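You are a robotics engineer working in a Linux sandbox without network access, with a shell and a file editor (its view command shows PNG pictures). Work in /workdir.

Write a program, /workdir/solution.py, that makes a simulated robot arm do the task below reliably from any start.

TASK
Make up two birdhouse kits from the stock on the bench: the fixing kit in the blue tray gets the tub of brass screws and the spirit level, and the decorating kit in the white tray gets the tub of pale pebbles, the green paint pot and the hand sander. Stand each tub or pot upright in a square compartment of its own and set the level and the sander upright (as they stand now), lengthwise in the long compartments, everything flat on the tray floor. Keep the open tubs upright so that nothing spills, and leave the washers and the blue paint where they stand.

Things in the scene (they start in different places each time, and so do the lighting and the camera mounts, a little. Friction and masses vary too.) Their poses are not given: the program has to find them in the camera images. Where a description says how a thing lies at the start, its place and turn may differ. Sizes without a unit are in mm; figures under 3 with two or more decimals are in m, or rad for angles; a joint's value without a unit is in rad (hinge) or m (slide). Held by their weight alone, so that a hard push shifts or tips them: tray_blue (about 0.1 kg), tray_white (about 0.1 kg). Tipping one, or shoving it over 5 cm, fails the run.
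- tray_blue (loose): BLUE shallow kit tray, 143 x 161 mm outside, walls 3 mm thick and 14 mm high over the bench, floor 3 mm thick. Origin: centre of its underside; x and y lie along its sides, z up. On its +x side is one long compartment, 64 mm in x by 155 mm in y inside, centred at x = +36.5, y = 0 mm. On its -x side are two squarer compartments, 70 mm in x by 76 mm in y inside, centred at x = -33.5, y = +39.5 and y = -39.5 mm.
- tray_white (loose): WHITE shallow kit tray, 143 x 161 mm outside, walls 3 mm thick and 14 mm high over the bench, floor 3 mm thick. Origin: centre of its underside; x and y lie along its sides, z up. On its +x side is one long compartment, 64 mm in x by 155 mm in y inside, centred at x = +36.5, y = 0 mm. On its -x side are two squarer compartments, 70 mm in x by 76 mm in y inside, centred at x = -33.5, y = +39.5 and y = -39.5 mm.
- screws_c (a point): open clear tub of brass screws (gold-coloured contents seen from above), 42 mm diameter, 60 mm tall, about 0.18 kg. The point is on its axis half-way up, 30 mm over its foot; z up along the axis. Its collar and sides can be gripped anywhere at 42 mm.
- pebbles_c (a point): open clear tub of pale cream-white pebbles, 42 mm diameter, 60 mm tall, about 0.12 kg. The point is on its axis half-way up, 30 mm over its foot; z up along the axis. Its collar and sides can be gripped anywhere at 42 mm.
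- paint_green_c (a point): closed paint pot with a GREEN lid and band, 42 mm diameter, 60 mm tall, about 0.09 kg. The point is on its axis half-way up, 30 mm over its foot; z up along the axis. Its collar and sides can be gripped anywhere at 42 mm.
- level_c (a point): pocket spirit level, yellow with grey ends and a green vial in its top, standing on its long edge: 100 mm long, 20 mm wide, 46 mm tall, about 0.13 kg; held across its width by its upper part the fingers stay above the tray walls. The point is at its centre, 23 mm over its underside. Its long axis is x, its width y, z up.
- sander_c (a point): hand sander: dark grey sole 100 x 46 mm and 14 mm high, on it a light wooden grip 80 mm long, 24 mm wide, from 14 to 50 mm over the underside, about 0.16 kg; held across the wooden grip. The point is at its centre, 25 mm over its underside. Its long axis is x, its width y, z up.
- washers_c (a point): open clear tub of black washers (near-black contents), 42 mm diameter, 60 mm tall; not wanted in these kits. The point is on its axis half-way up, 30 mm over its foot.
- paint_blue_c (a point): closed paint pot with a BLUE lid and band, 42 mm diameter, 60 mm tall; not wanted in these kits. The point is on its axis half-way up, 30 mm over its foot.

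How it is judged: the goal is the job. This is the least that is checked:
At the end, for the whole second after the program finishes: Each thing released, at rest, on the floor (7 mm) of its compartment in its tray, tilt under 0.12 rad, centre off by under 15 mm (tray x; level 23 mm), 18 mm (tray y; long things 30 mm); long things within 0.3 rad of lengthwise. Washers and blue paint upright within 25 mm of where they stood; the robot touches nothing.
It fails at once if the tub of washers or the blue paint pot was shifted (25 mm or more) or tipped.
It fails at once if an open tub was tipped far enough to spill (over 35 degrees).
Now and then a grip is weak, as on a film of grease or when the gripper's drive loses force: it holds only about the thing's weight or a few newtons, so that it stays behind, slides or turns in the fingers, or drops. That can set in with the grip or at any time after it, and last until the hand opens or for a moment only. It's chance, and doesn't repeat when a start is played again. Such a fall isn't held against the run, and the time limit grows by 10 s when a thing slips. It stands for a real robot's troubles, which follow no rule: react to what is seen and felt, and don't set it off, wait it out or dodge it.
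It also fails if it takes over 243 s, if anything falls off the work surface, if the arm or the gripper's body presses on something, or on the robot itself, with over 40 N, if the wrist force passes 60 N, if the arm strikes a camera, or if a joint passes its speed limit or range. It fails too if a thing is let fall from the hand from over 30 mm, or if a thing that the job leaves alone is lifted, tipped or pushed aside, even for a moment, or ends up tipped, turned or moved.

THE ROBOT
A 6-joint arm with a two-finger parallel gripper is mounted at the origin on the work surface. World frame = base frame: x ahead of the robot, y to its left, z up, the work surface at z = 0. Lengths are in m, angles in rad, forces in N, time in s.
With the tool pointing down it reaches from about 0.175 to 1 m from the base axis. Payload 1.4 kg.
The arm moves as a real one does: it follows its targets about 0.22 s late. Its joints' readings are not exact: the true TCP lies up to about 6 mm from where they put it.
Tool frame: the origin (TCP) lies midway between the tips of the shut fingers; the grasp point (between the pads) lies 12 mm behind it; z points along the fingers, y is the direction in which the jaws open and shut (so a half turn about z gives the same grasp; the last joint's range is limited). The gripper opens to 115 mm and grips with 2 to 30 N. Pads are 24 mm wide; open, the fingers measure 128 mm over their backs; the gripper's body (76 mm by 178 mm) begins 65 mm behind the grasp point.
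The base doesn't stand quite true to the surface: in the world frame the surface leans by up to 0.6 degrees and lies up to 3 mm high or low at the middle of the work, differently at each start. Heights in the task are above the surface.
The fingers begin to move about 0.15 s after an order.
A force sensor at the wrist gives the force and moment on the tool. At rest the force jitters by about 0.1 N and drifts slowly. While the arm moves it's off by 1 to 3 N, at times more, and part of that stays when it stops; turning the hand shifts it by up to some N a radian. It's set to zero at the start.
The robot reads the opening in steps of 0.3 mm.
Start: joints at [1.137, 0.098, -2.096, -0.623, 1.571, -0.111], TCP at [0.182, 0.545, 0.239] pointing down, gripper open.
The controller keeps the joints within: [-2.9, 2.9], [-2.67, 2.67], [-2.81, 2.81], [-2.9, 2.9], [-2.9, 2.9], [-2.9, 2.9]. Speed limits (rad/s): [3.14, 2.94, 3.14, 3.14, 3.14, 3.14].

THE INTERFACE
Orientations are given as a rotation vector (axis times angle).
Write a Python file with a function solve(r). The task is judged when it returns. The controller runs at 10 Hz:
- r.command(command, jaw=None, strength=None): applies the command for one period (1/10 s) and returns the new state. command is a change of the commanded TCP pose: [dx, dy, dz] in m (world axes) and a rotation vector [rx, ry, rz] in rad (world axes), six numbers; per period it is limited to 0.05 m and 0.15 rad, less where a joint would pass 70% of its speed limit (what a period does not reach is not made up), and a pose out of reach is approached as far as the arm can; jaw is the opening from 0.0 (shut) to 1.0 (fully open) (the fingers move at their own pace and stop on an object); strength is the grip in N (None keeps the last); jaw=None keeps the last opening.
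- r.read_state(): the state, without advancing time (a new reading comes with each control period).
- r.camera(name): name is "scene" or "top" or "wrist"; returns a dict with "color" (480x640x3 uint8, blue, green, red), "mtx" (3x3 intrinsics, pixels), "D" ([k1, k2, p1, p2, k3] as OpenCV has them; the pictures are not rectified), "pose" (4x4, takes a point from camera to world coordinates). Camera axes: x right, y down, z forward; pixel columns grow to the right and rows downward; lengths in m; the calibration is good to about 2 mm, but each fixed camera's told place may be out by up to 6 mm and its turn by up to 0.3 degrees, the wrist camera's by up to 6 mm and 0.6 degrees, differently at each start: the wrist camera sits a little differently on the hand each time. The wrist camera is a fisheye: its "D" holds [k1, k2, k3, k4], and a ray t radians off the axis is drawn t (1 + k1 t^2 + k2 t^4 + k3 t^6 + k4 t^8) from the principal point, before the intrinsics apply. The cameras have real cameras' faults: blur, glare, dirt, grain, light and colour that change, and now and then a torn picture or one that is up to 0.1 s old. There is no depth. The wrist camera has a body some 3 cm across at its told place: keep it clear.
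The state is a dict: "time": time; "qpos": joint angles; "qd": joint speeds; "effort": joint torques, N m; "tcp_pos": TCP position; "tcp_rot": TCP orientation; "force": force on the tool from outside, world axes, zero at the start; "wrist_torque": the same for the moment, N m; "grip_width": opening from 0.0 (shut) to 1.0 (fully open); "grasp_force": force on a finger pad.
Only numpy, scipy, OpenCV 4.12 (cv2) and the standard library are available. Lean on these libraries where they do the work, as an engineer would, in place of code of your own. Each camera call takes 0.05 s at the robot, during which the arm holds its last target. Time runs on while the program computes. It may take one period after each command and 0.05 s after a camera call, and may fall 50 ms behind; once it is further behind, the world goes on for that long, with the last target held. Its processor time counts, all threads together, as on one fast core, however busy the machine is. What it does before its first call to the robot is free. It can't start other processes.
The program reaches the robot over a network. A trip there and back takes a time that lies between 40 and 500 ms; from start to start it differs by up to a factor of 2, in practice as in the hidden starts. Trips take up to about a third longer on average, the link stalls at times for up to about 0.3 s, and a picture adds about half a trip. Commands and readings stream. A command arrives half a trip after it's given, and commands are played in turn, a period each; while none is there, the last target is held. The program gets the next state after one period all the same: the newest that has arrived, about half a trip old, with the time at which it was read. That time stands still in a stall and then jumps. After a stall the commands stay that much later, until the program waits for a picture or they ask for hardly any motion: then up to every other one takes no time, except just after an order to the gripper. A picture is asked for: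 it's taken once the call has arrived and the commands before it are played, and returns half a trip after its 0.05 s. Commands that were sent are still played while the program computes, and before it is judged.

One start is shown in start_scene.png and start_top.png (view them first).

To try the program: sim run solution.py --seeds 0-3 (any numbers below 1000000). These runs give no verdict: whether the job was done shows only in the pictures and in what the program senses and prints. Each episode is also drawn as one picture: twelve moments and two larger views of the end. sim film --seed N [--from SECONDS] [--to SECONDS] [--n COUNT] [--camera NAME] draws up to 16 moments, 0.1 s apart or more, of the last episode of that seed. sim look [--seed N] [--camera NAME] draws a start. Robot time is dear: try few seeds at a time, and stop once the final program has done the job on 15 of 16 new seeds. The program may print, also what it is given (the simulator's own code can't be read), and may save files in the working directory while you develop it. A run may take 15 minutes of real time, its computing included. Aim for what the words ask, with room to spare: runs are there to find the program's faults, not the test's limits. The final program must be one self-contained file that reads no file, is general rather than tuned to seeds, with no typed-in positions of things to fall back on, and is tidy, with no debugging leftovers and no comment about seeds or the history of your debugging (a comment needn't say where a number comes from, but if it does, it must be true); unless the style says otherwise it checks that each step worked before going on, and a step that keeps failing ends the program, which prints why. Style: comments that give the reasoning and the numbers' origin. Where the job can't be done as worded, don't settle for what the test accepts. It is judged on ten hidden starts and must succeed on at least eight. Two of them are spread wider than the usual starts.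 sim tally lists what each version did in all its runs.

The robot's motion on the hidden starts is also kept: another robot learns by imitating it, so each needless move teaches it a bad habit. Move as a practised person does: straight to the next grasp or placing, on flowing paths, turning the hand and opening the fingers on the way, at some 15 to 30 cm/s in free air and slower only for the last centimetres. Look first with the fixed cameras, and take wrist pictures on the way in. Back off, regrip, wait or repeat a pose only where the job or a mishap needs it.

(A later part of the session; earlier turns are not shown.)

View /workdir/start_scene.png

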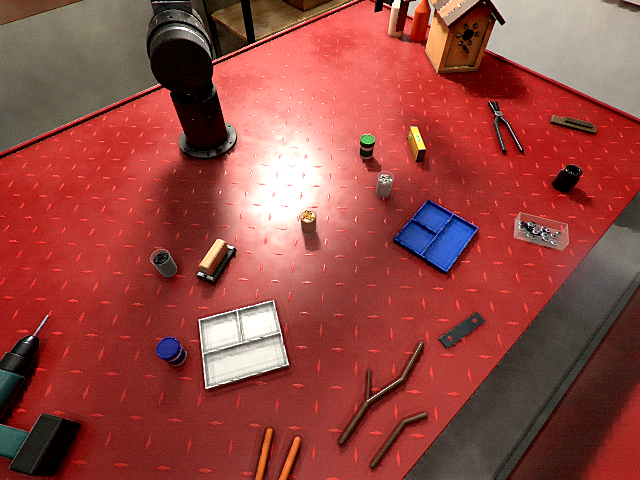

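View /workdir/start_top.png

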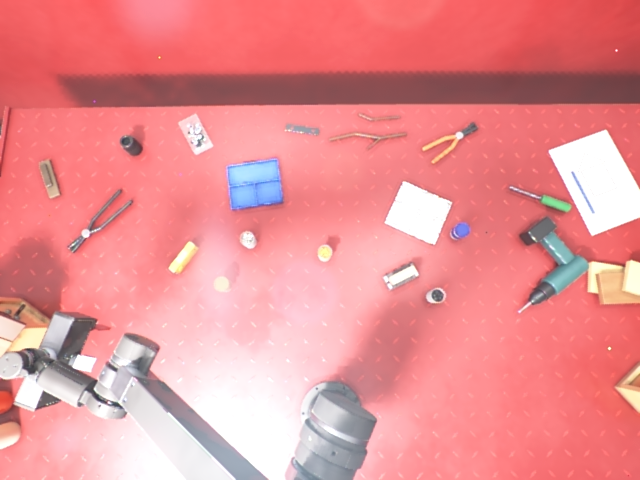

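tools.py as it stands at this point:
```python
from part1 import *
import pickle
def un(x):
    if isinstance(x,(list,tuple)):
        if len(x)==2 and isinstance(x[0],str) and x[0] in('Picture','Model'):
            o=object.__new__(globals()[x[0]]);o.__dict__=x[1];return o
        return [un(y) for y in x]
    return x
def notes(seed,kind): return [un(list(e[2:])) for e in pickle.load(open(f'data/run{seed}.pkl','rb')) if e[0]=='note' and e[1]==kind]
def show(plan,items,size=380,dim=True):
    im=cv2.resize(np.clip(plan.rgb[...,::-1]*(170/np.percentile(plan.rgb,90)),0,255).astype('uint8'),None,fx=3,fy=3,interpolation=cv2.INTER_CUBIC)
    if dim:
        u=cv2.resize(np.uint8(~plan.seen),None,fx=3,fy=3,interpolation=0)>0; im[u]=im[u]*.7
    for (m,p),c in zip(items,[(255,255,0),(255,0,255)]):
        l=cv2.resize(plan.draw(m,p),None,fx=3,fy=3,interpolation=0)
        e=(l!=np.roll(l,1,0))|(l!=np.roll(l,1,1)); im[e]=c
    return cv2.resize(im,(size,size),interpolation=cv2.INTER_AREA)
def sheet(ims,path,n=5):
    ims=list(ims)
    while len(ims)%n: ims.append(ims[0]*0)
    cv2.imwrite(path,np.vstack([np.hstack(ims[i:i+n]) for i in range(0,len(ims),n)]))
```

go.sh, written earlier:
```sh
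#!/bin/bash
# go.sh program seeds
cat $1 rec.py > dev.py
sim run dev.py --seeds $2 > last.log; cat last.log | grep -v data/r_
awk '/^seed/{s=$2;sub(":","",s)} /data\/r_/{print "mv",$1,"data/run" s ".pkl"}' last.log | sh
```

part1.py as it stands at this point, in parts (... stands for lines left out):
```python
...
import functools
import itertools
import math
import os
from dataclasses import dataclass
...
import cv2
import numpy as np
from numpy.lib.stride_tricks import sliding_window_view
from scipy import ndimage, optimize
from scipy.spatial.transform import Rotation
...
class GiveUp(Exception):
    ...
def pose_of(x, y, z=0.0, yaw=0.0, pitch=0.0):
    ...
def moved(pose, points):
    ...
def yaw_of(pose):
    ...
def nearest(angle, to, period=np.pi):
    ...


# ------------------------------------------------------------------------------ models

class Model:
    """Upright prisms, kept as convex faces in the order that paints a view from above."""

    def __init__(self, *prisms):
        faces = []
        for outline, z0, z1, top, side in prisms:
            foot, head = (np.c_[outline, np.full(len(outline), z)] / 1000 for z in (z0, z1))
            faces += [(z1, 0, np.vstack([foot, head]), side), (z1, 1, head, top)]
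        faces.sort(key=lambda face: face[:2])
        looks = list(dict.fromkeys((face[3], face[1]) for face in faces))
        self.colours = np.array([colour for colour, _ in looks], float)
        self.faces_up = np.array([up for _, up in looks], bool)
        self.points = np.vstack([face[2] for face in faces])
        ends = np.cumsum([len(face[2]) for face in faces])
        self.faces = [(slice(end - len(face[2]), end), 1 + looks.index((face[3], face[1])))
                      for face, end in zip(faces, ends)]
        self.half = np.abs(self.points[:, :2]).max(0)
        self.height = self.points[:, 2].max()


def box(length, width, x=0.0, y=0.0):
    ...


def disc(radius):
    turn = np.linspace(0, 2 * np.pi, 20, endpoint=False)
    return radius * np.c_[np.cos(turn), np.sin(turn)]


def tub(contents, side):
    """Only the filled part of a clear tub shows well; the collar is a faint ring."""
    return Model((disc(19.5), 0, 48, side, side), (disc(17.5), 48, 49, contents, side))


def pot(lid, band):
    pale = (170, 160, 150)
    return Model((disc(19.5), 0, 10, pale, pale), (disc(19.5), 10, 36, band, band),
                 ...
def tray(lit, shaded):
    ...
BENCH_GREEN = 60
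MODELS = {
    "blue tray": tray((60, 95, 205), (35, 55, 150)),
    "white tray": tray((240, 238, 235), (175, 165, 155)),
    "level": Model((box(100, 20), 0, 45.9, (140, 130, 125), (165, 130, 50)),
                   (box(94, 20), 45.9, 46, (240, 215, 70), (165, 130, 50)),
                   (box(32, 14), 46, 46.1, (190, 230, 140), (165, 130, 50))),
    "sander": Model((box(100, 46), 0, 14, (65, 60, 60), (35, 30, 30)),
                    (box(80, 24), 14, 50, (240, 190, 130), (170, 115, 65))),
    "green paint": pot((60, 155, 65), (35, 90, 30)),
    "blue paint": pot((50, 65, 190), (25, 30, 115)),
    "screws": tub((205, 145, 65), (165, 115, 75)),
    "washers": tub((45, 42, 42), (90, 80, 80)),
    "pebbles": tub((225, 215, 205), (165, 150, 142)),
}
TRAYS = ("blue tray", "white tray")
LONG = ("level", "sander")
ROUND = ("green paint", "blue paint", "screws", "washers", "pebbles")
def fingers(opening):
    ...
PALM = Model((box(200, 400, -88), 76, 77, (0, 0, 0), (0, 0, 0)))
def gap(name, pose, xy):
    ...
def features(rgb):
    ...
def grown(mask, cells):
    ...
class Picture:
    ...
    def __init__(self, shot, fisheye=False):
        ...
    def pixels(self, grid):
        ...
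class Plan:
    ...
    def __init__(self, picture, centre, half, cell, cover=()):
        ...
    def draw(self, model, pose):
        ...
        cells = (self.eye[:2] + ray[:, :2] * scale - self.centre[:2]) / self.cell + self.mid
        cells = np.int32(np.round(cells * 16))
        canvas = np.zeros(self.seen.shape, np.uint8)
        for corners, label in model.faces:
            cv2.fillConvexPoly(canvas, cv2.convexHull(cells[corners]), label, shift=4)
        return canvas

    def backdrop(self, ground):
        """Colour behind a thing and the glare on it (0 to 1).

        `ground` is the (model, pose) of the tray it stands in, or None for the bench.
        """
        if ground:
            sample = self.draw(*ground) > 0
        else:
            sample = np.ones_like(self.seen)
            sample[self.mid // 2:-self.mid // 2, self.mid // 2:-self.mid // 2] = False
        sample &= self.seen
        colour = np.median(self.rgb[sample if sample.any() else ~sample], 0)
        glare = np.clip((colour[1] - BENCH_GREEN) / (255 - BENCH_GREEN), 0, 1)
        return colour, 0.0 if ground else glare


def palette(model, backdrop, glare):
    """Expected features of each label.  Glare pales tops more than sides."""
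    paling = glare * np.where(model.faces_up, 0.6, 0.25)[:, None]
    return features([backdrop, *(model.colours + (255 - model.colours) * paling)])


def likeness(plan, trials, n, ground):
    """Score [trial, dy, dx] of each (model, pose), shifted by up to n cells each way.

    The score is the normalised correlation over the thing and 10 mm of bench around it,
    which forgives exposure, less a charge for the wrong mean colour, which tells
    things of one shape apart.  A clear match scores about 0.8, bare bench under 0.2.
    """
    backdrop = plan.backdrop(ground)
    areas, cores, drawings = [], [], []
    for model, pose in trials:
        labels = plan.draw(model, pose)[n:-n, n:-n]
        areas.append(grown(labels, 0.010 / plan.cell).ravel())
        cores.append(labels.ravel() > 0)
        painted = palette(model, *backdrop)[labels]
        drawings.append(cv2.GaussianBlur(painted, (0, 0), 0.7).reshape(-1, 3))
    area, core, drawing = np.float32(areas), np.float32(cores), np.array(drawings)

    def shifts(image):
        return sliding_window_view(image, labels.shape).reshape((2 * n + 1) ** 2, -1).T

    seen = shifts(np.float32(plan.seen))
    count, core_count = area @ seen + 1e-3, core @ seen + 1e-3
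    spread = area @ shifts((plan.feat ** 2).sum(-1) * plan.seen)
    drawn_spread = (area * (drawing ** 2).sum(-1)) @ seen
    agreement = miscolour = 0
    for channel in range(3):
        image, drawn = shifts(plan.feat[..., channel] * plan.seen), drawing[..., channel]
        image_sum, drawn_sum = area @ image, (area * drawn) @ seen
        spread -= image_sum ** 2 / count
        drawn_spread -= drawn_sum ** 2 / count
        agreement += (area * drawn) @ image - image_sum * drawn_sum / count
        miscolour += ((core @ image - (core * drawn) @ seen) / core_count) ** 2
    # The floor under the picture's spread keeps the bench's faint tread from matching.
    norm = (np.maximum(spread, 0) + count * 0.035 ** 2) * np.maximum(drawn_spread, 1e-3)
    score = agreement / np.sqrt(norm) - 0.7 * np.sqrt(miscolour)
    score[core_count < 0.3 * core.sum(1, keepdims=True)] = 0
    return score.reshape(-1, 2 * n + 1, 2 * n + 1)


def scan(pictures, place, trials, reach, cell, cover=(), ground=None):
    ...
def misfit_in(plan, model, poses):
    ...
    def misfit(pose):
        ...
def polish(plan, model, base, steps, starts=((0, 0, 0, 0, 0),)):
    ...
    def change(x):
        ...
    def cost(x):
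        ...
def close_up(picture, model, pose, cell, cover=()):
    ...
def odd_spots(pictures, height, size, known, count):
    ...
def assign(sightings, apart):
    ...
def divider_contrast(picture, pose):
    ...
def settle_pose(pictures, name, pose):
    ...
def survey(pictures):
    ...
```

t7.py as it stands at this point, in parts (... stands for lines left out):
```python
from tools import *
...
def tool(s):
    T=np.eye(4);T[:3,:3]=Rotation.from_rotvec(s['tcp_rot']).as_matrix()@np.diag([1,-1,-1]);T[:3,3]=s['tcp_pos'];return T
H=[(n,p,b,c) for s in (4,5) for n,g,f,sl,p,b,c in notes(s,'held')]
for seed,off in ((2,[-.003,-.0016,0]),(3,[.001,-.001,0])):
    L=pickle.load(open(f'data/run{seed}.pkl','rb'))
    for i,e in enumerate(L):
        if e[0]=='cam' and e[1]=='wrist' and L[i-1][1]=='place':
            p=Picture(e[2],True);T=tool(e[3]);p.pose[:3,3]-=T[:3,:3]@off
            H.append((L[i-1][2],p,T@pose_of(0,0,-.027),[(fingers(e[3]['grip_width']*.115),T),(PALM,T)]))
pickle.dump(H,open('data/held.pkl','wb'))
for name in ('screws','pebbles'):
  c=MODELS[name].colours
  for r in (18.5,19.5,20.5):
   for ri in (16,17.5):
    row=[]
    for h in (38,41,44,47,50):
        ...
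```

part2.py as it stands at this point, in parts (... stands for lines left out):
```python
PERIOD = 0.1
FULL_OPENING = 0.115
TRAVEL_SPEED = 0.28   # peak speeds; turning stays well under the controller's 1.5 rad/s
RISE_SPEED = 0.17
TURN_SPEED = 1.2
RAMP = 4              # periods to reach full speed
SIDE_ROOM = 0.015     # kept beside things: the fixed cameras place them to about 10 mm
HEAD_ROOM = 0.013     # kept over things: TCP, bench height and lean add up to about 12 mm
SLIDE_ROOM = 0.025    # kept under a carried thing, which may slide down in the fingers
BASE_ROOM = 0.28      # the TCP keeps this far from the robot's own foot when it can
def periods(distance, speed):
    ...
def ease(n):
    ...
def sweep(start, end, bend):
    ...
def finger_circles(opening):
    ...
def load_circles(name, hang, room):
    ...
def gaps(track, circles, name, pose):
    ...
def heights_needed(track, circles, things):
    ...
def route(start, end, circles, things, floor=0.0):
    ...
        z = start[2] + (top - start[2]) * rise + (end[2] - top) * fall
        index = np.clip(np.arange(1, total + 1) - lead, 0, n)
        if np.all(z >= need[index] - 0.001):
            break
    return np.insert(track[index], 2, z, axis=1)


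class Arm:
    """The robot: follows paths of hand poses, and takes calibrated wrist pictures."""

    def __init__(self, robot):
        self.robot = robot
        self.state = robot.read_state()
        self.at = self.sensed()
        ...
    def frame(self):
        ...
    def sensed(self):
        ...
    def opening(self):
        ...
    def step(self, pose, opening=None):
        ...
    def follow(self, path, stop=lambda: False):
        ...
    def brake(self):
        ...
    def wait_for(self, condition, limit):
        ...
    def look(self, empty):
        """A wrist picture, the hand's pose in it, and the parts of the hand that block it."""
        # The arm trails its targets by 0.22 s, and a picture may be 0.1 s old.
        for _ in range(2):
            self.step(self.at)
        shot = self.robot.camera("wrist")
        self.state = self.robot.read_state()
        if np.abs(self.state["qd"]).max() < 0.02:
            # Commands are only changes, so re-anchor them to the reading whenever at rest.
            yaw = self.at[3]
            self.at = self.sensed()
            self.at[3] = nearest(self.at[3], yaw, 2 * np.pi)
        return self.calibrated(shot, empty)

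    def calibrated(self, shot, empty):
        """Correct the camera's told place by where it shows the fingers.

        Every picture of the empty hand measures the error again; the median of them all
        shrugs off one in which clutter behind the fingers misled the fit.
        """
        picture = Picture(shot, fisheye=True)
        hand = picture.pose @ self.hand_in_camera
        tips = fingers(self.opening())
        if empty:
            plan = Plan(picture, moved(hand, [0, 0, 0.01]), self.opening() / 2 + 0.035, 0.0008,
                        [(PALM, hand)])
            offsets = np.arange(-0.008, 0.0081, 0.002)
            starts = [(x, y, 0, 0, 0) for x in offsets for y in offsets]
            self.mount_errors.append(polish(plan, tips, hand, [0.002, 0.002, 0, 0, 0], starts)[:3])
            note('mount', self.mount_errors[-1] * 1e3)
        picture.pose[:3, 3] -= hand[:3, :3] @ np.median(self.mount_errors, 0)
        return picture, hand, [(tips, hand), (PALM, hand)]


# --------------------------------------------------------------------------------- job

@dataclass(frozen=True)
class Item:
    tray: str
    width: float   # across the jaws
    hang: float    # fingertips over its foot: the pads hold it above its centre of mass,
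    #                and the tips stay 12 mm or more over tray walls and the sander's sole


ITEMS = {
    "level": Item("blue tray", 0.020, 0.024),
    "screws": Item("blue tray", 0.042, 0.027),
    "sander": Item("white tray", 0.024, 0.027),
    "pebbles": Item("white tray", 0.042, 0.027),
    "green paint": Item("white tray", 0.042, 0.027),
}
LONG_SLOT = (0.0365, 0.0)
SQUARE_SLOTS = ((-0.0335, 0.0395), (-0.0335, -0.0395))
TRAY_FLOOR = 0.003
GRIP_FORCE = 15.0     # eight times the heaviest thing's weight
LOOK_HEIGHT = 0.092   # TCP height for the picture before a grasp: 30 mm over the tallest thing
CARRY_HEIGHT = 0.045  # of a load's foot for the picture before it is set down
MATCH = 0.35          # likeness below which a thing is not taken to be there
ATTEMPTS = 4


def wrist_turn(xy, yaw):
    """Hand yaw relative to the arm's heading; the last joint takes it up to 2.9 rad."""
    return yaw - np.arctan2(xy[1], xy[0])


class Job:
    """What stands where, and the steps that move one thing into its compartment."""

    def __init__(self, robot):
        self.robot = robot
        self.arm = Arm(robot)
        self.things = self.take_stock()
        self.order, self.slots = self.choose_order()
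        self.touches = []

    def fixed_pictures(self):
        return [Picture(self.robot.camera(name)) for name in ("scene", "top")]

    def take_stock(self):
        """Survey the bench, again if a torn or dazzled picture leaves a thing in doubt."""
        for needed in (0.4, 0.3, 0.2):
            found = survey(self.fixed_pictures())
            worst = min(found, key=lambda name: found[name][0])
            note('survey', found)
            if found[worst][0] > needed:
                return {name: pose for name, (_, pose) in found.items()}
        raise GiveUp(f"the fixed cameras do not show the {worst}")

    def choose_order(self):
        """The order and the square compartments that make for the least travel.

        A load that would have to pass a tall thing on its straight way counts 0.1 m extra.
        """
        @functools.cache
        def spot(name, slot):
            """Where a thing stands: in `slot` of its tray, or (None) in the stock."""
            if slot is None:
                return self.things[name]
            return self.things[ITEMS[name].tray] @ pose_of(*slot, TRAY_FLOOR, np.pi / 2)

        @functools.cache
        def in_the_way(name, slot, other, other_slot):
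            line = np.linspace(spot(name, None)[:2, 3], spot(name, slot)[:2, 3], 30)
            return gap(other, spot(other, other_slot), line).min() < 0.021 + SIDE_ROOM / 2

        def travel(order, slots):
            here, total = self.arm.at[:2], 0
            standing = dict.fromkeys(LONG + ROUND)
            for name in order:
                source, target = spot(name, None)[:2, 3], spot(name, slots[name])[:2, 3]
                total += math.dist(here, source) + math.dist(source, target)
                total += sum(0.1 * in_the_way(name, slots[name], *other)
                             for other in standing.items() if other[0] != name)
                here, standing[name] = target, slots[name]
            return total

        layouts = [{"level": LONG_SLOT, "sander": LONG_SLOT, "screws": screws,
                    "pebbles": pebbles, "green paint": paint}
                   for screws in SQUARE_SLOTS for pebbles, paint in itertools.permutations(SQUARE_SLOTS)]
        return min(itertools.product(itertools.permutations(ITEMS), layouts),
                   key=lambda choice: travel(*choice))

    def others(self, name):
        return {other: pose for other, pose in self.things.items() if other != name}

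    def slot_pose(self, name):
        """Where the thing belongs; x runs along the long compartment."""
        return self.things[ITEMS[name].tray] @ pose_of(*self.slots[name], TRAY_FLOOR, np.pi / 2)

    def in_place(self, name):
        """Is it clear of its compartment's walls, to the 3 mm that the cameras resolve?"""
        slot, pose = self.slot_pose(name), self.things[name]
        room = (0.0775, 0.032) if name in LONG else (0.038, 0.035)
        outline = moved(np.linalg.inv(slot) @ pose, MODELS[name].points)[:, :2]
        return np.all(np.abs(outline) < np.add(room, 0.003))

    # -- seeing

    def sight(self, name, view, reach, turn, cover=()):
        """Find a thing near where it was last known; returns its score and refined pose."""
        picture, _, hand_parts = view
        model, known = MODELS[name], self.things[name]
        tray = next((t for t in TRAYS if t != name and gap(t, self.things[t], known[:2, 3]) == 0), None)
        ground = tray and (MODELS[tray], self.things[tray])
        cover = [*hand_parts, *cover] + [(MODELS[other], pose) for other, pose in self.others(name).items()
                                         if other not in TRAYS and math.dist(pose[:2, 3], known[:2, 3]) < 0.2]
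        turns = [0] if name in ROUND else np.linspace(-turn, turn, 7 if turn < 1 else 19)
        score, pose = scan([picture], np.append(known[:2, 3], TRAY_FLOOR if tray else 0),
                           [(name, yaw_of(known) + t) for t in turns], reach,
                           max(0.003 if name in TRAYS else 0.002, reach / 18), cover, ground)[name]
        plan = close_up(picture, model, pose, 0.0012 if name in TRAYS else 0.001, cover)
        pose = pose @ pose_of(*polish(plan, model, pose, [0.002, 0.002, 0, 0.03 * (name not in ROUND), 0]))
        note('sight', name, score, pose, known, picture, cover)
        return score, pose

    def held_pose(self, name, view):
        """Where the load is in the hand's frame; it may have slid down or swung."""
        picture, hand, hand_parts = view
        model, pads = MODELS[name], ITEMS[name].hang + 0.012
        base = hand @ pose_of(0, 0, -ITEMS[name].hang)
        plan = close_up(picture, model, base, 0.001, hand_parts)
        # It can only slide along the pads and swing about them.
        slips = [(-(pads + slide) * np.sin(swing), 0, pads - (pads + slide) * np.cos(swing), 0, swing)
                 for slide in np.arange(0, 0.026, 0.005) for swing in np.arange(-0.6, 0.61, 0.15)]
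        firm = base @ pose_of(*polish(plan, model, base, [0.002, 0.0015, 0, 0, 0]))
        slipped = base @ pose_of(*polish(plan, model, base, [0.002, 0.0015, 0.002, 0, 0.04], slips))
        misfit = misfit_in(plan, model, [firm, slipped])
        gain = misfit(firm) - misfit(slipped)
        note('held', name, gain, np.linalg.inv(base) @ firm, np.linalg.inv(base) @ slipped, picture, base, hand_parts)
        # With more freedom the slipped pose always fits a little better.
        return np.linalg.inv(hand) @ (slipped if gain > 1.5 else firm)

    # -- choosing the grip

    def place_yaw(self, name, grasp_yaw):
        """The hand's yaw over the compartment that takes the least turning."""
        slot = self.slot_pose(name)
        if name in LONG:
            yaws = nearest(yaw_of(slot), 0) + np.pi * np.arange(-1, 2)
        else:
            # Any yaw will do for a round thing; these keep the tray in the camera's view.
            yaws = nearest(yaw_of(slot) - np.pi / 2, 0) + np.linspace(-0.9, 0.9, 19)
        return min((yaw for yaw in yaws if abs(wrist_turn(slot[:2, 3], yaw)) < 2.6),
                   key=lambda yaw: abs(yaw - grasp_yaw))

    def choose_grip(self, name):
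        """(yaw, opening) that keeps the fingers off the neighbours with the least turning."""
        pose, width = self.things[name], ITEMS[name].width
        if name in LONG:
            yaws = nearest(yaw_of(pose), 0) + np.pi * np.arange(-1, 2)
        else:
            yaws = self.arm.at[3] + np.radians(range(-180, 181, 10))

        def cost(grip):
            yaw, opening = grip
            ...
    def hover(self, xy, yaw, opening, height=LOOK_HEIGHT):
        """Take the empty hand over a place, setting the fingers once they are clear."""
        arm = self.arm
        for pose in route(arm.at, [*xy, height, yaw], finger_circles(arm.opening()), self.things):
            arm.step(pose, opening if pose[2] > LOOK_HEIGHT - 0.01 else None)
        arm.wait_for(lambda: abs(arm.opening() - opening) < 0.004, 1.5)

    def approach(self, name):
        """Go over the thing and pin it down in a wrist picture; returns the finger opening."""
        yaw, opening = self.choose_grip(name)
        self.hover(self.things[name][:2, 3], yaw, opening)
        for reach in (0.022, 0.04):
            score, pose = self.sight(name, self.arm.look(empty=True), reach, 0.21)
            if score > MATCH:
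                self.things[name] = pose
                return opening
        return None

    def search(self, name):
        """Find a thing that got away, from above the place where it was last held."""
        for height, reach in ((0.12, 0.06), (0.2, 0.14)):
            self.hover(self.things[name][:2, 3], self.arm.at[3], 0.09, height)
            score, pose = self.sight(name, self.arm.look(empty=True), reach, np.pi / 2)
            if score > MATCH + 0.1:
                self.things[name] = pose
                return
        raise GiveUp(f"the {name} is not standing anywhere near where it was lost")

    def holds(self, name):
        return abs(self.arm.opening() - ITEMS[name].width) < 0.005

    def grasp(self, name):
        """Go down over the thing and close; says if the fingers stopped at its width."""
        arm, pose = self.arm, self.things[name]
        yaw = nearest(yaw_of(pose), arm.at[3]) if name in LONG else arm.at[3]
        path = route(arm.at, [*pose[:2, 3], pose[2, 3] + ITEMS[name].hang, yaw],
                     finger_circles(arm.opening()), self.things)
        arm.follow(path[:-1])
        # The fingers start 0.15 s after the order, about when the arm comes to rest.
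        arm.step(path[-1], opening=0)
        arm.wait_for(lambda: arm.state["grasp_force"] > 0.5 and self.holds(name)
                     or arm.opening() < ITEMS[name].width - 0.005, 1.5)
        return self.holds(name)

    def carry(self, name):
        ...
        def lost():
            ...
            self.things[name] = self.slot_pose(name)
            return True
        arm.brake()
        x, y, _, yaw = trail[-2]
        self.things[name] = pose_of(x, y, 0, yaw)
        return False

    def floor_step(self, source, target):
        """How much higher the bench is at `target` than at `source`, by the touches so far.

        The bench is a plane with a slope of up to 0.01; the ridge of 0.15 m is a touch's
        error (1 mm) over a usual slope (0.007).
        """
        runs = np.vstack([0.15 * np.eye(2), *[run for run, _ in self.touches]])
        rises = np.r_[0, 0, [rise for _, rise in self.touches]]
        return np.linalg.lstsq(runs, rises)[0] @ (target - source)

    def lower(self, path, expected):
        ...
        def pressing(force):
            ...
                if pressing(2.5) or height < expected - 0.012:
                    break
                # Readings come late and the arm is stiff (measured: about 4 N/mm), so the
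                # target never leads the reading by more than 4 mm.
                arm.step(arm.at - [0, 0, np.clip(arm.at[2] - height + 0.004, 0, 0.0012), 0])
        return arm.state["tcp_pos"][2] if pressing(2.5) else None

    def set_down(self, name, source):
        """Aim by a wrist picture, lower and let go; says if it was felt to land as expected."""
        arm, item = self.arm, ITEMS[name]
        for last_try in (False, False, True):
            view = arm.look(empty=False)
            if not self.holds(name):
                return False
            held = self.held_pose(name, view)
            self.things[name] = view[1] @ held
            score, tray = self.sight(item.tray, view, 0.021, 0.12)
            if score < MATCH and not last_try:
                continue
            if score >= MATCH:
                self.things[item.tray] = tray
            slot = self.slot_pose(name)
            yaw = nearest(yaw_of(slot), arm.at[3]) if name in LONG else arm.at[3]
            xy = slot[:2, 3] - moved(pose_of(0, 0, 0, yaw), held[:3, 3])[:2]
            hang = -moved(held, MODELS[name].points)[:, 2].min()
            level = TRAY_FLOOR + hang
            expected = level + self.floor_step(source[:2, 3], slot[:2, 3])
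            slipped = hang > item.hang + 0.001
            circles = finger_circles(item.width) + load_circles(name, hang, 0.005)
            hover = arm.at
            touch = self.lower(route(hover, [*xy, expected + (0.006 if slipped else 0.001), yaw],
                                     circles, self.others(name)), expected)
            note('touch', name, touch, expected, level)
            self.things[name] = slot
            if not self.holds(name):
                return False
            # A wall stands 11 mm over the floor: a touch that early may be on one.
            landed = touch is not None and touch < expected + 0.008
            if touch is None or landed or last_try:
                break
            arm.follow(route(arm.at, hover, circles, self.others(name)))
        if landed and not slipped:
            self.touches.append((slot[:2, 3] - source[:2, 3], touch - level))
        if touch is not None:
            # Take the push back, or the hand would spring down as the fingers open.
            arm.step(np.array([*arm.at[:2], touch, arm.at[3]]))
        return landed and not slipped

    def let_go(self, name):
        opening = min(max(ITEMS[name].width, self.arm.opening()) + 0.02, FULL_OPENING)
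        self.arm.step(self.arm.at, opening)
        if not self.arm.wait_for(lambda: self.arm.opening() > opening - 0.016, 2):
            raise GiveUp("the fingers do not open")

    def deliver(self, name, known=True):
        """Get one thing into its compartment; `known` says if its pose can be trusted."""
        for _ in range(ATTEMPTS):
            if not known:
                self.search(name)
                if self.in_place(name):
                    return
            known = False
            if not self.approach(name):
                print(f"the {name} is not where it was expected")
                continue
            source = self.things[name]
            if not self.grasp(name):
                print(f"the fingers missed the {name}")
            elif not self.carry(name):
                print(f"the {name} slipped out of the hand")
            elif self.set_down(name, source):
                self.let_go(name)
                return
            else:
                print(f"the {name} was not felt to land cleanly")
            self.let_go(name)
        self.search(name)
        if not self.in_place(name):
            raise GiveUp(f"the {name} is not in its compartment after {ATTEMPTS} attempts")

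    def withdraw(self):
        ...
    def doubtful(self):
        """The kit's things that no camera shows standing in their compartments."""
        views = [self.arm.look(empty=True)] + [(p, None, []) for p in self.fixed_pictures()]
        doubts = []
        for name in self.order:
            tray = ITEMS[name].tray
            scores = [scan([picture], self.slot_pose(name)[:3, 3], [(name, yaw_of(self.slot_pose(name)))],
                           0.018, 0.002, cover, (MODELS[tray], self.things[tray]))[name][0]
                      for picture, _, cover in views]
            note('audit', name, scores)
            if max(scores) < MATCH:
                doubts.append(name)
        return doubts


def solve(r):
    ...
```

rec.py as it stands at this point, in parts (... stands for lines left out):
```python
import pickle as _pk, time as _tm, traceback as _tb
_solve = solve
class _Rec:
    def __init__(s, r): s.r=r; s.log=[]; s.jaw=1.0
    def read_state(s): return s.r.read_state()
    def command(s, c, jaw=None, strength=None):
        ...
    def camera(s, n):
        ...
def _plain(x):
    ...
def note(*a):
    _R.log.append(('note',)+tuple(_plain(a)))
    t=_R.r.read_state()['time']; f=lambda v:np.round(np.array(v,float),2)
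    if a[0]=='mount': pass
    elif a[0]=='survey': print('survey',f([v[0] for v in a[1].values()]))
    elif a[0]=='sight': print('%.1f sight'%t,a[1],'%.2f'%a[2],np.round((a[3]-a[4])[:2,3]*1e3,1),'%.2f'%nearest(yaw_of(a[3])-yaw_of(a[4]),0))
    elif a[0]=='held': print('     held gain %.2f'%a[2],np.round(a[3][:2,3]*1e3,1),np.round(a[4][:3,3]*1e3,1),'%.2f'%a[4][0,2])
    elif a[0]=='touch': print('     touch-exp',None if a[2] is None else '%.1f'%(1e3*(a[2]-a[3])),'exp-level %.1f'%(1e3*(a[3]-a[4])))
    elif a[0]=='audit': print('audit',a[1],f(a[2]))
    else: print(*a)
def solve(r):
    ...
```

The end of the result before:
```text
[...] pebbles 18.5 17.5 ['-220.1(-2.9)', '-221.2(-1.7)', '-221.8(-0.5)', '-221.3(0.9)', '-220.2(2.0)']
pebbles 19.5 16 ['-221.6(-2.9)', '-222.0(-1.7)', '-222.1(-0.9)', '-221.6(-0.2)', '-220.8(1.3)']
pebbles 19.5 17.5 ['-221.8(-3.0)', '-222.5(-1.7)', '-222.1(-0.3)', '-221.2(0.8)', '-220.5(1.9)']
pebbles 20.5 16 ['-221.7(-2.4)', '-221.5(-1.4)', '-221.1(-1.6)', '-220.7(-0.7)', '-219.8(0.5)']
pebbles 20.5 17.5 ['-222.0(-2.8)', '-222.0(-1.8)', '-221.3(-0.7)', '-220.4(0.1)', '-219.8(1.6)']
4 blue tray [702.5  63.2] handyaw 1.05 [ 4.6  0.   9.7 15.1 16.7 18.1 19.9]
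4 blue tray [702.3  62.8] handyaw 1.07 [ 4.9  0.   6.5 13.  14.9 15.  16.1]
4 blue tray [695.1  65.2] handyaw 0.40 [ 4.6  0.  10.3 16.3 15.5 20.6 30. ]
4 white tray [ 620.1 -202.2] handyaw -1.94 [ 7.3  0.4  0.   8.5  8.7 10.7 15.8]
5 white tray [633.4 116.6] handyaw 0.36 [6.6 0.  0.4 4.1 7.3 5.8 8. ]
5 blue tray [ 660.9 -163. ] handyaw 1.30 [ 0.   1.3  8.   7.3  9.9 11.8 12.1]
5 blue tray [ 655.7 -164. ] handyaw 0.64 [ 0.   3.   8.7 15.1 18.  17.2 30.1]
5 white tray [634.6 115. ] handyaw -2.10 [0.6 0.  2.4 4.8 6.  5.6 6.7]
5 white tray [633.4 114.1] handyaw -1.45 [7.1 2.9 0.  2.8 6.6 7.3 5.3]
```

```bash
cd /workdir; python3 - <<'E'
s=open('part1.py').read()
s=s.replace('''def tub(contents, side):
    """Only the filled part of a clear tub shows well; the collar is a faint ring."""
    return Model((disc(19.5), 0, 48, side, side), (disc(17.5), 48, 49, contents, side))''','''def tub(fill, contents, side):
    """Only the filled part of a clear tub shows well; the collar is a faint ring."""
    return Model((disc(18.5), 0, fill, side, side), (disc(16), fill, fill + 1, contents, side),
                 height=60)''').replace("tub((205","tub(42, (205").replace("tub((45","tub(42, (45").replace("tub((225","tub(45, (225")
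s=s.replace("def __init__(self, *prisms):","def __init__(self, *prisms, height=None):").replace("self.height = self.points[:, 2].max()","self.height = height / 1000 if height else self.points[:, 2].max()")
open('part1.py','w').write(s)
E
cat > t8.py <<'E'
from tools import *
np.set_printoptions(precision=1,suppress=True,linewidth=170)
for s in (4,5):
  for name,score,pose,known,pic,cover in notes(s,'sight'):
    if 'tray' in name:
        M=MODELS[name];pl=close_up(pic,M,pose,.0012,cover)
        eye=moved(np.linalg.inv(pose),pic.pose[:3,3])
        starts=[(*(eye*k+[x,y,0]),0,0) for k in (-.05,-.025,0) for x in (-.003,0,.003) for y in (-.003,0,.003)]
        P=pose@pose_of(*polish(pl,M,pose,[.0015,.0015,.003,.015,0],starts))
        e=pic.pose[:3,3];Q=e+(P[:3,3]-e)*(e[2]-.01)/(e[2]-.01-P[2,3])
        print(s,name,pose[:2,3]*1e3,'handyaw %.2f'%yaw_of(cover[0][1]),P[:3,3]*1e3,Q[:2]*1e3,'%.3f'%yaw_of(P))
print()
for n,p,b,cv in pickle.load(open('data/held.pkl','rb')):
  M=MODELS[n];out=[]
  for true in (0,.012):
    bb=b@pose_of(0,0,true)
    pl=close_up(p,M,bb,.0015,cv);sl=np.arange(0,.0251,.005)
    tr=(MODELS['blue tray'],pose_of(*b[:2,3]))
    sc=likeness(Plan(p,moved(bb,[0,0,.02]),np.hypot(*M.half)+.035,.001,cv),[(M,bb@pose_of(0,0,-z)) for z in sl],2,(Model((disc(60),0,1,(0,0,0),(0,0,0))),pose_of(*b[:2,3]))).max((1,2))
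    out.append(np.round(sc*100))
  print(n.ljust(12),*out)
E
python3 t8.py
```

```text
4 blue tray [702.5  63.2] handyaw 1.05 [699.2  65.3  -9.2] [701.5  67.1] -0.501
4 blue tray [702.3  62.8] handyaw 1.07 [698.4  65.4  -9.4] [701.   67.2] -0.503
4 blue tray [695.1  65.2] handyaw 0.40 [698.9  65.8  -8.9] [699.3  66.3] -0.497
4 white tray [ 620.1 -202.2] handyaw -1.94 [ 617.3 -201.6   -6.2] [ 617.6 -203.7] -0.383
5 white tray [633.4 116.6] handyaw 0.36 [634.9 115.2  -5.9] [636.1 117.3] -0.552
5 blue tray [ 660.9 -163. ] handyaw 1.30 [ 656.7 -160.8  -10.7] [ 658.7 -158.2] -0.265
5 blue tray [ 655.7 -164. ] handyaw 0.64 [ 656.9 -160.9  -11. ] [ 657.2 -160.4] -0.263
5 white tray [634.6 115. ] handyaw -2.10 [634.8 114.4  -0.9] [634.8 114.1] -0.546
5 white tray [633.4 114.1] handyaw -1.45 [634.8 113.5  -4.8] [634.  111.8] -0.553

level        [77. 78. 78. 77. 75. 74.] [69. 73. 76. 79. 80. 79.]
level        [69. 72. 73. 74. 74. 73.] [57. 62. 67. 71. 73. 74.]
screws       [66. 62. 56. 49. 42. 37.] [67. 67. 67. 65. 59. 53.]
sander       [23. 25. 26. 27. 26. 25.] [19. 20. 22. 23. 24. 25.]
green paint  [47. 48. 44. 30. 16.  7.] [47. 47. 47. 49. 49. 39.]
level        [78. 79. 78. 77. 74. 72.] [72. 75. 78. 80. 80. 79.]
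screws       [56. 57. 57. 54. 51. 47.] [58. 56. 56. 57. 57. 56.]
sander       [32. 33. 34. 34. 35. 34.] [28. 28. 30. 31. 32. 32.]
pebbles      [-14. -19. -24. -29. -33. -34.] [ -4.  -9. -13. -17. -22. -27.]
sander       [36. 38. 39. 40. 40. 39.] [28. 31. 33. 36. 38. 39.]
level        [58. 60. 61. 60. 60. 57.] [51. 55. 58. 60. 61. 62.]
screws       [28. 26. 22. 20. 18. 18.] [23. 26. 29. 27. 24. 22.]
pebbles      [ -1.  -4. -13. -25. -39. -39.] [ -5.  -2.  -1.  -3.  -8. -19.]
green paint  [31. 42. 42. 29.  7. -7.] [-2.  6. 23. 40. 43. 38.]
sander       [40. 42. 42. 43. 43. 44.] [32. 35. 37. 39. 41. 41.]
level        [76. 77. 76. 74. 72. 70.] [70. 73. 76. 77. 77. 76.]
screws       [60. 60. 58. 53. 47. 42.] [57. 59. 60. 60. 59. 56.]
pebbles      [-24. -18. -11.  -7.  -5.  -2.] [-31. -28. -26. -21. -14.  -9.]
green paint  [41. 48. 44. 34. 26. 23.] [29. 32. 38. 45. 48. 39.]
```

```bash
cd /workdir; cat > t8.py <<'E'
from tools import *
np.set_printoptions(precision=1,suppress=True,linewidth=170)
for n,p,b,cv in sorted(pickle.load(open('data/held.pkl','rb')),key=lambda h:h[0]):
  M=MODELS[n];out=[]
  for true in (0,.014):
    bb=b@pose_of(0,0,true)
    pl=close_up(p,M,bb,.001,cv);sl=np.arange(0,.0211,.007)
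    mf=misfit_in(pl,M,[bb@pose_of(0,0,-z) for z in sl])
    c=np.array([min(mf(bb@pose_of(x,y,-z)) for x in np.arange(-.003,.0031,.001) for y in (-.001,0,.001)) for z in sl])
    out.append(c-c[0])
  print(n.ljust(12),*out)
for s in (0,1):
    d=pickle.load(open(f'data/s{s}.pkl','rb'))
for s in (2,3,4,5):
    L=[e for e in pickle.load(open(f'data/run{s}.pkl','rb')) if e[0]=='cam' and e[1]=='wrist' and e[3]['grasp_force']==0]
    r=[]
    for e in L:
        st=e[3];T=pose_of(*st['tcp_pos']);T[:3,:3]=Rotation.from_rotvec(st['tcp_rot']).as_matrix()*[1,-1,-1];w=st['grip_width']*.115
        pic=Picture(e[2],True);plan=Plan(pic,moved(T,[0,0,.01]),w/2+.035,.0008,[(PALM,T)]);o=np.arange(-.008,.0081,.002)
        d=polish(plan,fingers(w),T,[.002,.002,.003,0,0],[(x,y,0,0,0) for x in o for y in o]);r.append([w*1e3,*d[:3]*1e3])
    print(s);print(np.array(r).T)
E
python3 t8.py
```

```text
green paint  [ 0.  -1.2  1.4  2.7] [ 0.  -0.5 -1.  -2. ]
green paint  [ 0.  -1.9  0.5  2.3] [ 0.  -0.1 -3.2 -5.3]
green paint  [ 0.  -1.6  2.4  3.4] [ 0.  -0.3 -2.  -3.3]
level        [ 0.  -1.4 -0.5  0.9] [ 0.  -0.7 -2.  -3.2]
level        [ 0.  -0.3 -1.2 -0.2] [ 0.  -0.5 -1.3 -2.7]
level        [ 0.  -0.3  1.6  3.1] [ 0.  -0.6 -2.5 -3.7]
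level        [ 0.  -0.9 -0.2  0.5] [ 0.  -0.9 -2.1 -2.3]
level        [0.  1.4 2.8 4.3] [ 0.  -1.3 -2.1 -1.1]
pebbles      [0.  0.  0.9 1.6] [ 0.  -0.  -0.3 -0.3]
pebbles      [0.  0.6 3.2 3.9] [ 0.  -0.5 -0.9 -0.6]
pebbles      [0.  1.3 3.1 3.1] [ 0.  -2.  -2.1 -0.7]
sander       [ 0.  -0.8 -1.7 -1.5] [ 0.  -0.4 -0.4 -1.4]
sander       [ 0.  -0.5 -1.3 -1.7] [ 0.  -0.3 -0.8 -1.4]
sander       [ 0.  -0.9 -1.3 -0.3] [ 0.  -0.3 -0.5 -1.3]
sander       [0.  0.5 0.7 1.3] [ 0.  -0.2  1.   1.6]
screws       [0.  1.7 5.2 7.2] [ 0.  -0.7 -1.3  0.3]
screws       [0.  0.3 2.  4.4] [ 0.  -0.1 -0.7 -0.8]
screws       [0.  1.  2.3 3.1] [ 0.  -0.2 -0.6 -0.3]
screws       [0.  1.6 2.9 4.6] [ 0.  -1.3 -1.2  0.4]
2
[[64.1 59.9 82.  82.  82.  67. ]
 [-3.  -3.4 -3.3 -2.4 -2.9 -2.8]
 [-1.5 -1.8 -1.3 -1.7 -1.5 -0.8]
 [-0.8  0.1 -0.7  1.4  1.9 -0.1]]
3
[[64.1 59.9 82.  82.  82.  67. ]
 [ 1.2  2.5  2.1  2.1  2.1  2.4]
 [-1.2 -0.7 -0.9 -0.1 -0.2 -1.4]
 [-0.2  4.9  4.3  3.6  4.6 -2.7]]
4
[[114.9  49.9  89.9  49.9  72.1  89.9  53.9  89.9  89.9]
 [  3.2   1.3   2.7   2.7   3.3   3.8   4.5   3.2   3.2]
 [ -0.4  -0.2  -1.   -1.4  -2.5  -0.6  -0.4  -0.6  -0.7]
 [ -2.1  -4.   -1.3  -4.9  -2.4  -4.6  -6.5  -2.9  -2.8]]
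5
[[114.9  72.1  49.9  72.1  89.9  53.9  89.9  72.1  58.5]
 [  5.7   5.6   5.4   7.5   5.4   4.8   5.9   7.7   5.6]
 [ -1.8  -0.4  -4.4  -1.6  -1.7  -2.9  -2.2   1.1  -1.3]
 [  0.2  -1.1  -2.9   0.1  -1.9  -3.6  -3.6   0.5  -0.3]]
```

```bash
cd /workdir; python3 - <<'E'
s=open('part1.py').read()
a=s.index("    def backdrop(self");b=s.index("def likeness")
s=s[:a]+'''    def median(self, area):
        area = area & self.seen
        return np.median(self.rgb[area if area.any() else ~area], 0)


def palette(plan, model, ground):
    """Expected features of each label, in the light that the plan shows.

    `ground` is the (model, pose) of the tray that the thing stands in, None for the bench.
    """
    if ground:
        backdrop = plan.median(plan.draw(*ground) > 0)
        exposure = backdrop.max() / ground[0].colours.max()
        return features([backdrop, *(model.colours * exposure)])
    border = np.ones_like(plan.seen)
    border[plan.mid // 2:-plan.mid // 2, plan.mid // 2:-plan.mid // 2] = False
    backdrop = plan.median(border)
    # Glare that pales the bench also pales a thing, its top more than its sides.
    glare = np.clip((backdrop[1] - BENCH_GREEN) / (255 - BENCH_GREEN), 0, 1)
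    paling = glare * np.where(model.faces_up, 0.6, 0.25)[:, None]
    return features([backdrop, *(model.colours + (255 - model.colours) * paling)])


'''+s[b:]
s=s.replace("    backdrop = plan.backdrop(ground)\n","    palettes = {model: palette(plan, model, ground) for model in dict(trials)}\n")
s=s.replace("        painted = palette(model, *backdrop)[labels]\n        drawings.append(cv2.GaussianBlur(painted, (0, 0), 0.7).reshape(-1, 3))","        drawings.append(cv2.GaussianBlur(palettes[model][labels], (0, 0), 0.7).reshape(-1, 3))")
open('part1.py','w').write(s)

s=open('part2.py').read()
a=s.index("    # -- seeing");b=s.index("    # -- choosing the grip")
s=s[:a]+'''    # -- seeing

    def bench_level(self):
        """Height at which the wrist camera sees the bench, going by the trays' apparent size."""
        return np.mean(self.tray_levels) if self.tray_levels else 0.0

    def tray_under(self, xy):
        return next((tray for tray in TRAYS if gap(tray, self.things[tray], xy) == 0), None)

    def cover(self, name, view):
        """What may hide part of a thing in a view: the hand, and the things near it."""
        centre = self.things[name][:2, 3]
        return view.hand_parts + [(MODELS[other], pose) for other, pose in self.others(name).items()
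                                  if other not in TRAYS and math.dist(pose[:2, 3], centre) < 0.25]

    def sight_tray(self, name, view):
        """Refine a tray's pose from a wrist picture; says if the tray was recognised."""
        model, known, cover = MODELS[name], self.things[name], self.cover(name, view)
        trials = [(name, yaw_of(known) + turn) for turn in np.linspace(-0.12, 0.12, 7)]
        score, pose = scan([view.picture], np.append(known[:2, 3], self.bench_level()),
                           trials, 0.024, 0.003, cover)[name]
        # Part of the outline is hidden, so a wrong height would pull the fit sideways.
        # Heights are tried along the line of sight, where only the apparent size changes.
        eye = moved(np.linalg.inv(pose), view.picture.pose[:3, 3])
        starts = [(*(nearer * eye + [x, y, 0]), 0, 0) for nearer in (-0.05, -0.025, 0, 0.025)
                  for x in (-0.003, 0, 0.003) for y in (-0.003, 0, 0.003)]
        plan = close_up(view.picture, model, pose, 0.0012, cover)
        pose = pose @ pose_of(*polish(plan, model, pose, [0.0015, 0.0015, 0.003, 0.015, 0], starts))
        note('sight', name, score, pose, known, view.picture, cover)
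        if score > MATCH:
            self.tray_levels.append(pose[2, 3])
            self.things[name] = pose_of(*pose[:2, 3], 0, yaw_of(pose))
        return score > MATCH

    def sight(self, name, view, reach, turn):
        """Find a thing within `reach` and `turn` of its last known pose; says if it was found."""
        model, known, cover = MODELS[name], self.things[name], self.cover(name, view)
        turns = [0] if name in ROUND else np.linspace(-turn, turn, 7 if turn < 1 else 19)
        trials = [(name, yaw_of(known) + t) for t in turns]
        # Near a tray it is not known beforehand which backdrop it stands against.
        grounds = [None] + [(MODELS[tray], self.things[tray]) for tray in TRAYS
                            if gap(tray, self.things[tray], known[:2, 3]) < reach]
        score, pose = max((scan([view.picture], np.append(known[:2, 3], self.bench_level()), trials,
                                reach, max(0.002, reach / 18), cover, ground)[name]
                           for ground in grounds), key=lambda match: match[0])
        plan = close_up(view.picture, model, pose, 0.001, cover)
        pose = pose @ pose_of(*polish(plan, model, pose, [0.002, 0.002, 0, 0.03 * (name in LONG), 0]))
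        note('sight', name, score, pose, known, view.picture, cover)
        if score > MATCH:
            floor = TRAY_FLOOR if self.tray_under(pose[:2, 3]) else 0
            self.things[name] = pose_of(*pose[:2, 3], floor, yaw_of(pose))
        return score > MATCH

'''+s[b:]
s=s.replace("        self.touches = []\n","        self.tray_levels = []\n        self.touches = []\n")
s=s.replace("        return picture, hand, [(tips, hand), (PALM, hand)]","        return View(picture, [(tips, hand), (PALM, hand)])")
s=s.replace('class Arm:','''@dataclass
class View:
    picture: Picture
    hand_parts: list   # (model, pose) of the parts of the hand that block the picture


class Arm:''').replace('"""A wrist picture, the hand\'s pose in it, and the parts of the hand that block it."""','"""The wrist camera\'s view; `empty` says that the fingers hold nothing."""')
a=s.index("    def approach(self");b=s.index("    def holds(")
s=s[:a]+'''    def approach(self, name):
        """Go over the thing and pin it down in a wrist picture; says if it was seen."""
        self.hover(self.things[name][:2, 3], *self.choose_grip(name))
        return any(self.sight(name, self.arm.look(empty=True), reach, 0.21) for reach in (0.024, 0.04))

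    def search(self, name):
        """Find a thing that got away, from above the place where it was last held."""
        for height, reach in ((0.12, 0.07), (0.2, 0.15)):
            self.hover(self.things[name][:2, 3], self.arm.at[3], 0.09, height)
            if self.sight(name, self.arm.look(empty=True), reach, np.pi / 2):
                return
        raise GiveUp(f"the {name} is not standing anywhere near where it was lost")

'''+s[b:]
s=s.replace('''        path = route(arm.at, [*pose[:2, 3], pose[2, 3] + ITEMS[name].hang, yaw],
                     finger_circles(arm.opening()), self.things)''','''        # Part of the bench's apparent height is the camera's own error, so only part is used.
        height = pose[2, 3] + ITEMS[name].hang + 0.6 * self.bench_level()
        path = route(arm.at, [*pose[:2, 3], height, yaw], finger_circles(arm.opening()), self.things)''')
a=s.index("    def set_down(self");b=s.index("    def let_go(")
s=s[:a]+'''    def set_down(self, name, source):
        """Aim by a wrist picture and lower the load; says if it was felt to land as expected.

        `source` is (x, y, z) of the TCP at the grasp, z counted as if from the bare bench.
        """
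        arm, item = self.arm, ITEMS[name]
        circles = finger_circles(item.width) + load_circles(name, item.hang, 0.005)
        for second_try in (False, True):
            hover = arm.at
            self.things[name] = pose_of(*hover[:2], hover[2] - item.hang, hover[3])
            if not any(self.sight_tray(item.tray, arm.look(empty=False)) for _ in range(2)):
                print(f"the wrist camera does not show the {item.tray}: using its last known pose")
            if not self.holds(name):
                return False
            slot = self.slot_pose(name)
            yaw = nearest(yaw_of(slot), arm.at[3]) if name in LONG else arm.at[3]
            run, level = slot[:2, 3] - source[:2], source[2] + TRAY_FLOOR
            expected = level + self.bench_slope() @ run
            touch = self.lower(route(arm.at, [*slot[:2, 3], expected + 0.001, yaw], circles,
                                     self.others(name)), expected)
            note('touch', name, touch, expected, level)
            self.things[name] = slot
            if touch is None or not self.holds(name):
                return False
            # A wall stands 11 mm over the floor.  A touch that early is on a wall, or the
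            # load has slid or swung: aim once more, and if it comes again it is the load.
            landed = touch < expected + 0.008
            if landed or second_try:
                break
            arm.follow(route(arm.at, hover, circles, self.others(name)))
        if landed and not second_try:
            self.touches.append((run, touch - level))
        # Take the push back, or the hand would spring down as the fingers open.
        arm.step(np.array([*arm.at[:2], touch, arm.at[3]]))
        return landed and not second_try

'''+s[b:]
s=s.replace('''    def floor_step(self, source, target):
        """How much higher the bench is at `target` than at `source`, by the touches so far.

        The bench is a plane with a slope of up to 0.01; the ridge of 0.15 m is a touch's
        error (1 mm) over a usual slope (0.007).''','''    def bench_slope(self):
        """The bench's lean, fitted to how much higher things landed than they were lifted.

        The slope is at most 0.01; the ridge of 0.15 m is a touch's error (1 mm) over a
        usual slope (0.007).''').replace("[0] @ (target - source)","[0]")
s=s.replace('''            source = self.things[name]
            if not self.grasp(name):
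                print(f"the fingers missed the {name}")
''','''            gripped = self.grasp(name)
            source = self.arm.at[:3] - [0, 0, self.things[name][2, 3]]
            if not gripped:
                print(f"the fingers missed the {name}")
''')
s=s.replace("GRIP_FORCE = 15.0     # eight times the heaviest thing's weight","GRIP_FORCE = 12.0     # seven times the heaviest thing's weight, yet a load that lands early\n#                       slides back up between the pads well before the wrist's 60 N limit")
a=s.index("        views = [self.arm.look");b=s.index("def solve")
s=s[:a]+'''        views = [self.arm.look(empty=True)] + [View(picture, []) for picture in self.fixed_pictures()]
        doubts = []
        for name in self.order:
            slot, tray = self.slot_pose(name), ITEMS[name].tray
            scores = [scan([view.picture], slot[:3, 3], [(name, yaw_of(slot))], 0.016, 0.002,
                           self.cover(name, view), (MODELS[tray], self.things[tray]))[name][0]
                      for view in views]
            note('audit', name, scores, [(v.picture, self.cover(name, v)) for v in views], slot, self.things[tray])
            if max(scores) < 0.25:
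                doubts.append(name)
        return doubts


'''+s[b:]
open('part2.py','w').write(s)
s=open('rec.py').read()
s=s.replace("np.round((a[3]-a[4])[:2,3]*1e3,1)","np.round((a[3]-a[4])[:3,3]*1e3,1)")
open('rec.py','w').write(s)
E
cat part1.py part2.py > work.py; ./go.sh work.py 6-9
```

```text
seed 6: ran (49.06 s, 1.41 s of it while the program computed)
  peaks (forces smoothed over 0.04 s; joint_speed as a share of its limit): {'wrist_N': 14.77, 'joint_speed': 0.28}
  printed:
    survey [0.83 0.85 0.66 0.57 0.75 0.75 0.69 0.79 0.83]
    3.8 sight pebbles 0.78 [-3.9 -7.   0. ] 0.00
    8.5 sight white tray 0.82 [-4.8  2.8  0.7] -0.01
         touch-exp -2.2 exp-level 0.0
    13.2 sight sander 0.76 [-0.6  2.4  0.7] 0.01
    17.4 sight white tray 0.76 [ 1.3 -0.7  1.8] -0.00
         touch-exp -4.5 exp-level -0.1
    22.0 sight screws 0.70 [-5.3 -1.6  1.3] 0.00
    25.0 sight blue tray 0.76 [-2.9  1.9  0.2] 0.01
         touch-exp 1.3 exp-level -0.2
    29.0 sight green paint 0.76 [-1.4 -1.   0.9] 0.00
    33.5 sight white tray 0.79 [0.3 1.4 0.5] -0.00
         touch-exp 1.0 exp-level -1.4
    38.6 sight level 0.79 [-0.6  5.8  0.8] -0.00
    43.4 sight blue tray 0.74 [ 2.  -1.4  0.2] 0.00
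         touch-exp 0.5 exp-level -2.6
    audit pebbles [ 0.3   0.31 -0.02]
    audit sander [0.45 0.6  0.33]
    audit screws [0.81 0.78 0.09]
    audit green paint [0.6  0.61 0.59]
    audit level [0.81 0.73 0.38]
    both kits are made up
    mount [[1.5, -3.5], [3.1, -4.7], [-0.3, -2.8], [0.4, -2.1], [1.2, -3.0], [0.4, -3.3], [0.3, -3.0]]
seed 7: ran (54.25 s, 1.45 s of it while the program computed)
  peaks (forces smoothed over 0.04 s; joint_speed as a share of its limit): {'wrist_N': 13.75, 'joint_speed': 0.47}
  printed:
    survey [0.82 0.84 0.81 0.76 0.72 0.76 0.79 0.81 0.84]
    3.6 sight green paint 0.73 [-1.5 -3.9  0. ] 0.00
    6.7 sight white tray 0.79 [-0.4 -2.7  2.1] 0.01
         touch-exp -0.1 exp-level 0.0
    12.3 sight level 0.81 [2.7 1.1 2.1] -0.02
    16.2 sight blue tray 0.78 [-1.   1.9 -2.9] 0.02
         touch-exp 2.9 exp-level -0.1
    20.9 sight screws 0.72 [ 3.1  5.  -0.4] 0.00
    25.1 sight blue tray 0.70 [-0.2  0.7 -1.6] -0.00
         touch-exp 1.5 exp-level 3.0
    29.8 sight sander 0.78 [ 0.1  1.6 -0.8] 0.03
    the sander slipped out of the hand
    34.2 sight sander 0.71 [-3.7  1.7 -0.8] 0.01
    35.6 sight sander 0.78 [-0.1  0.4 -0.8] 0.01
    40.5 sight white tray 0.80 [-0.3  0.4  1.6] -0.00
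         touch-exp 1.7 exp-level 5.1
    44.9 sight pebbles 0.76 [-1.3 -1.6 -0.2] 0.00
    48.3 sight white tray 0.78 [-0.9 -0.1  1.1] 0.00
         touch-exp 0.2 exp-level 2.3
    audit green paint [ 0.76  0.48 -0.07]
    audit level [0.   0.81 0.56]
    audit screws [0.   0.82 0.79]
    audit sander [0.6  0.53 0.05]
    audit pebbles [0.13 0.35 0.05]
    both kits are made up
    mount [[-0.1, 2.5], [2.6, 0.9], [0.9, 0.9], [1.1, 1.0], [1.2, 1.0], [1.6, 0.3], [1.2, 0.9], [1.4, 0.7], [1.6, 1.1]]
seed 8: ran (49.79 s, 1.25 s of it while the program computed)
  peaks (forces smoothed over 0.04 s; joint_speed as a share of its limit): {'wrist_N': 15.55, 'joint_speed': 0.47}
  printed:
    survey [0.86 0.83 0.73 0.72 0.78 0.68 0.69 0.84 0.87]
    4.0 sight level 0.80 [-7.  6.  0.] -0.03
    7.8 sight blue tray 0.69 [-7.7  6.2 -6.2] -0.01
         touch-exp -0.3 exp-level 0.0
    12.5 sight pebbles 0.77 [-11.3  -0.2  -6.2] 0.00
    17.2 sight white tray 0.82 [-4.   6.  -2.6] -0.00
         touch-exp 0.2 exp-level -0.4
    22.1 sight sander 0.83 [-6.5  2.6 -4.4] -0.00
    26.1 sight white tray 0.69 [ 0.3  1.4 -4.1] 0.01
         touch-exp -0.3 exp-level -0.2
    30.4 sight screws 0.72 [-0.1  3.7 -4.3] 0.00
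    34.9 sight blue tray 0.76 [ 2.  -0.1 -5.4] 0.00
         touch-exp -0.2 exp-level -0.0
    39.4 sight green paint 0.72 [-7.8  4.4 -4.6] 0.00
    43.8 sight white tray 0.83 [-1.3 -1.6 -2.1] -0.01
         touch-exp 0.7 exp-level -0.4
    audit level [0.48 0.66 0.71]
    audit pebbles [0.3  0.27 0.13]
    audit sander [0.46 0.44 0.01]
    audit screws [0.78 0.85 0.81]
    audit green paint [ 0.62  0.6  -0.06]
    both kits are made up
    mount [[0.4, 1.4], [-0.8, 1.3], [-0.7, 0.8], [-1.2, 1.6], [-0.5, 1.5], [-0.4, 1.4], [-2.9, 0.5]]
seed 9: ran (51.39 s, 1.27 s of it while the program computed)
  peaks (forces smoothed over 0.04 s; joint_speed as a share of its limit): {'wrist_N': 15.37, 'joint_speed': 0.28}
  printed:
    survey [0.78 0.66 0.42 0.48 0.52 0.69 0.43 0.68 0.67]
    4.4 sight sander 0.71 [-0.9 -1.7  0. ] 0.01
    8.4 sight white tray 0.71 [-3.2 -2.6 -4.4] -0.00
         touch-exp -1.0 exp-level 0.0
    13.5 sight green paint 0.62 [-3.9 -5.3 -4.4] 0.00
    17.4 sight white tray 0.71 [ 0.6  0.2 -4.5] 0.00
         touch-exp 2.2 exp-level -0.7
    21.6 sight level 0.77 [-0.5 -2.2 -4.4] 0.01
    25.5 sight blue tray 0.78 [-1.9 -1.2 -4.8] -0.00
         touch-exp -0.2 exp-level 0.6
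    30.3 sight pebbles 0.81 [-1.8  1.  -4.5] 0.00
    35.0 sight white tray 0.75 [ 0.3  0.7 -5.6] -0.00
         touch-exp -1.7 exp-level -2.3
    40.0 sight screws 0.60 [-5.  -5.5 -4.8] 0.00
    44.6 sight blue tray 0.69 [ 0.9  0.7 -5.4] -0.00
         touch-exp -0.9 exp-level 1.3
    audit sander [0.17 0.57 0.27]
    audit green paint [0.27 0.27 0.51]
    audit level [0.83 0.78 0.06]
    audit pebbles [ 0.26  0.52 -0.01]
    audit screws [0.79 0.88 0.22]
    both kits are made up
    mount [[1.7, -3.2], [0.5, -3.2], [0.5, -3.6], [0.7, -3.2], [0.6, -3.7], [0.6, -3.4], [0.9, -3.3]]
seed 6 drawn, picture: /workdir/pics/film_32_6.png
seed 7 drawn, picture: /workdir/pics/film_32_7.png
seed 8 drawn, picture: /workdir/pics/film_32_8.png
seed 9 drawn, picture: /workdir/pics/film_32_9.png
4 run
```

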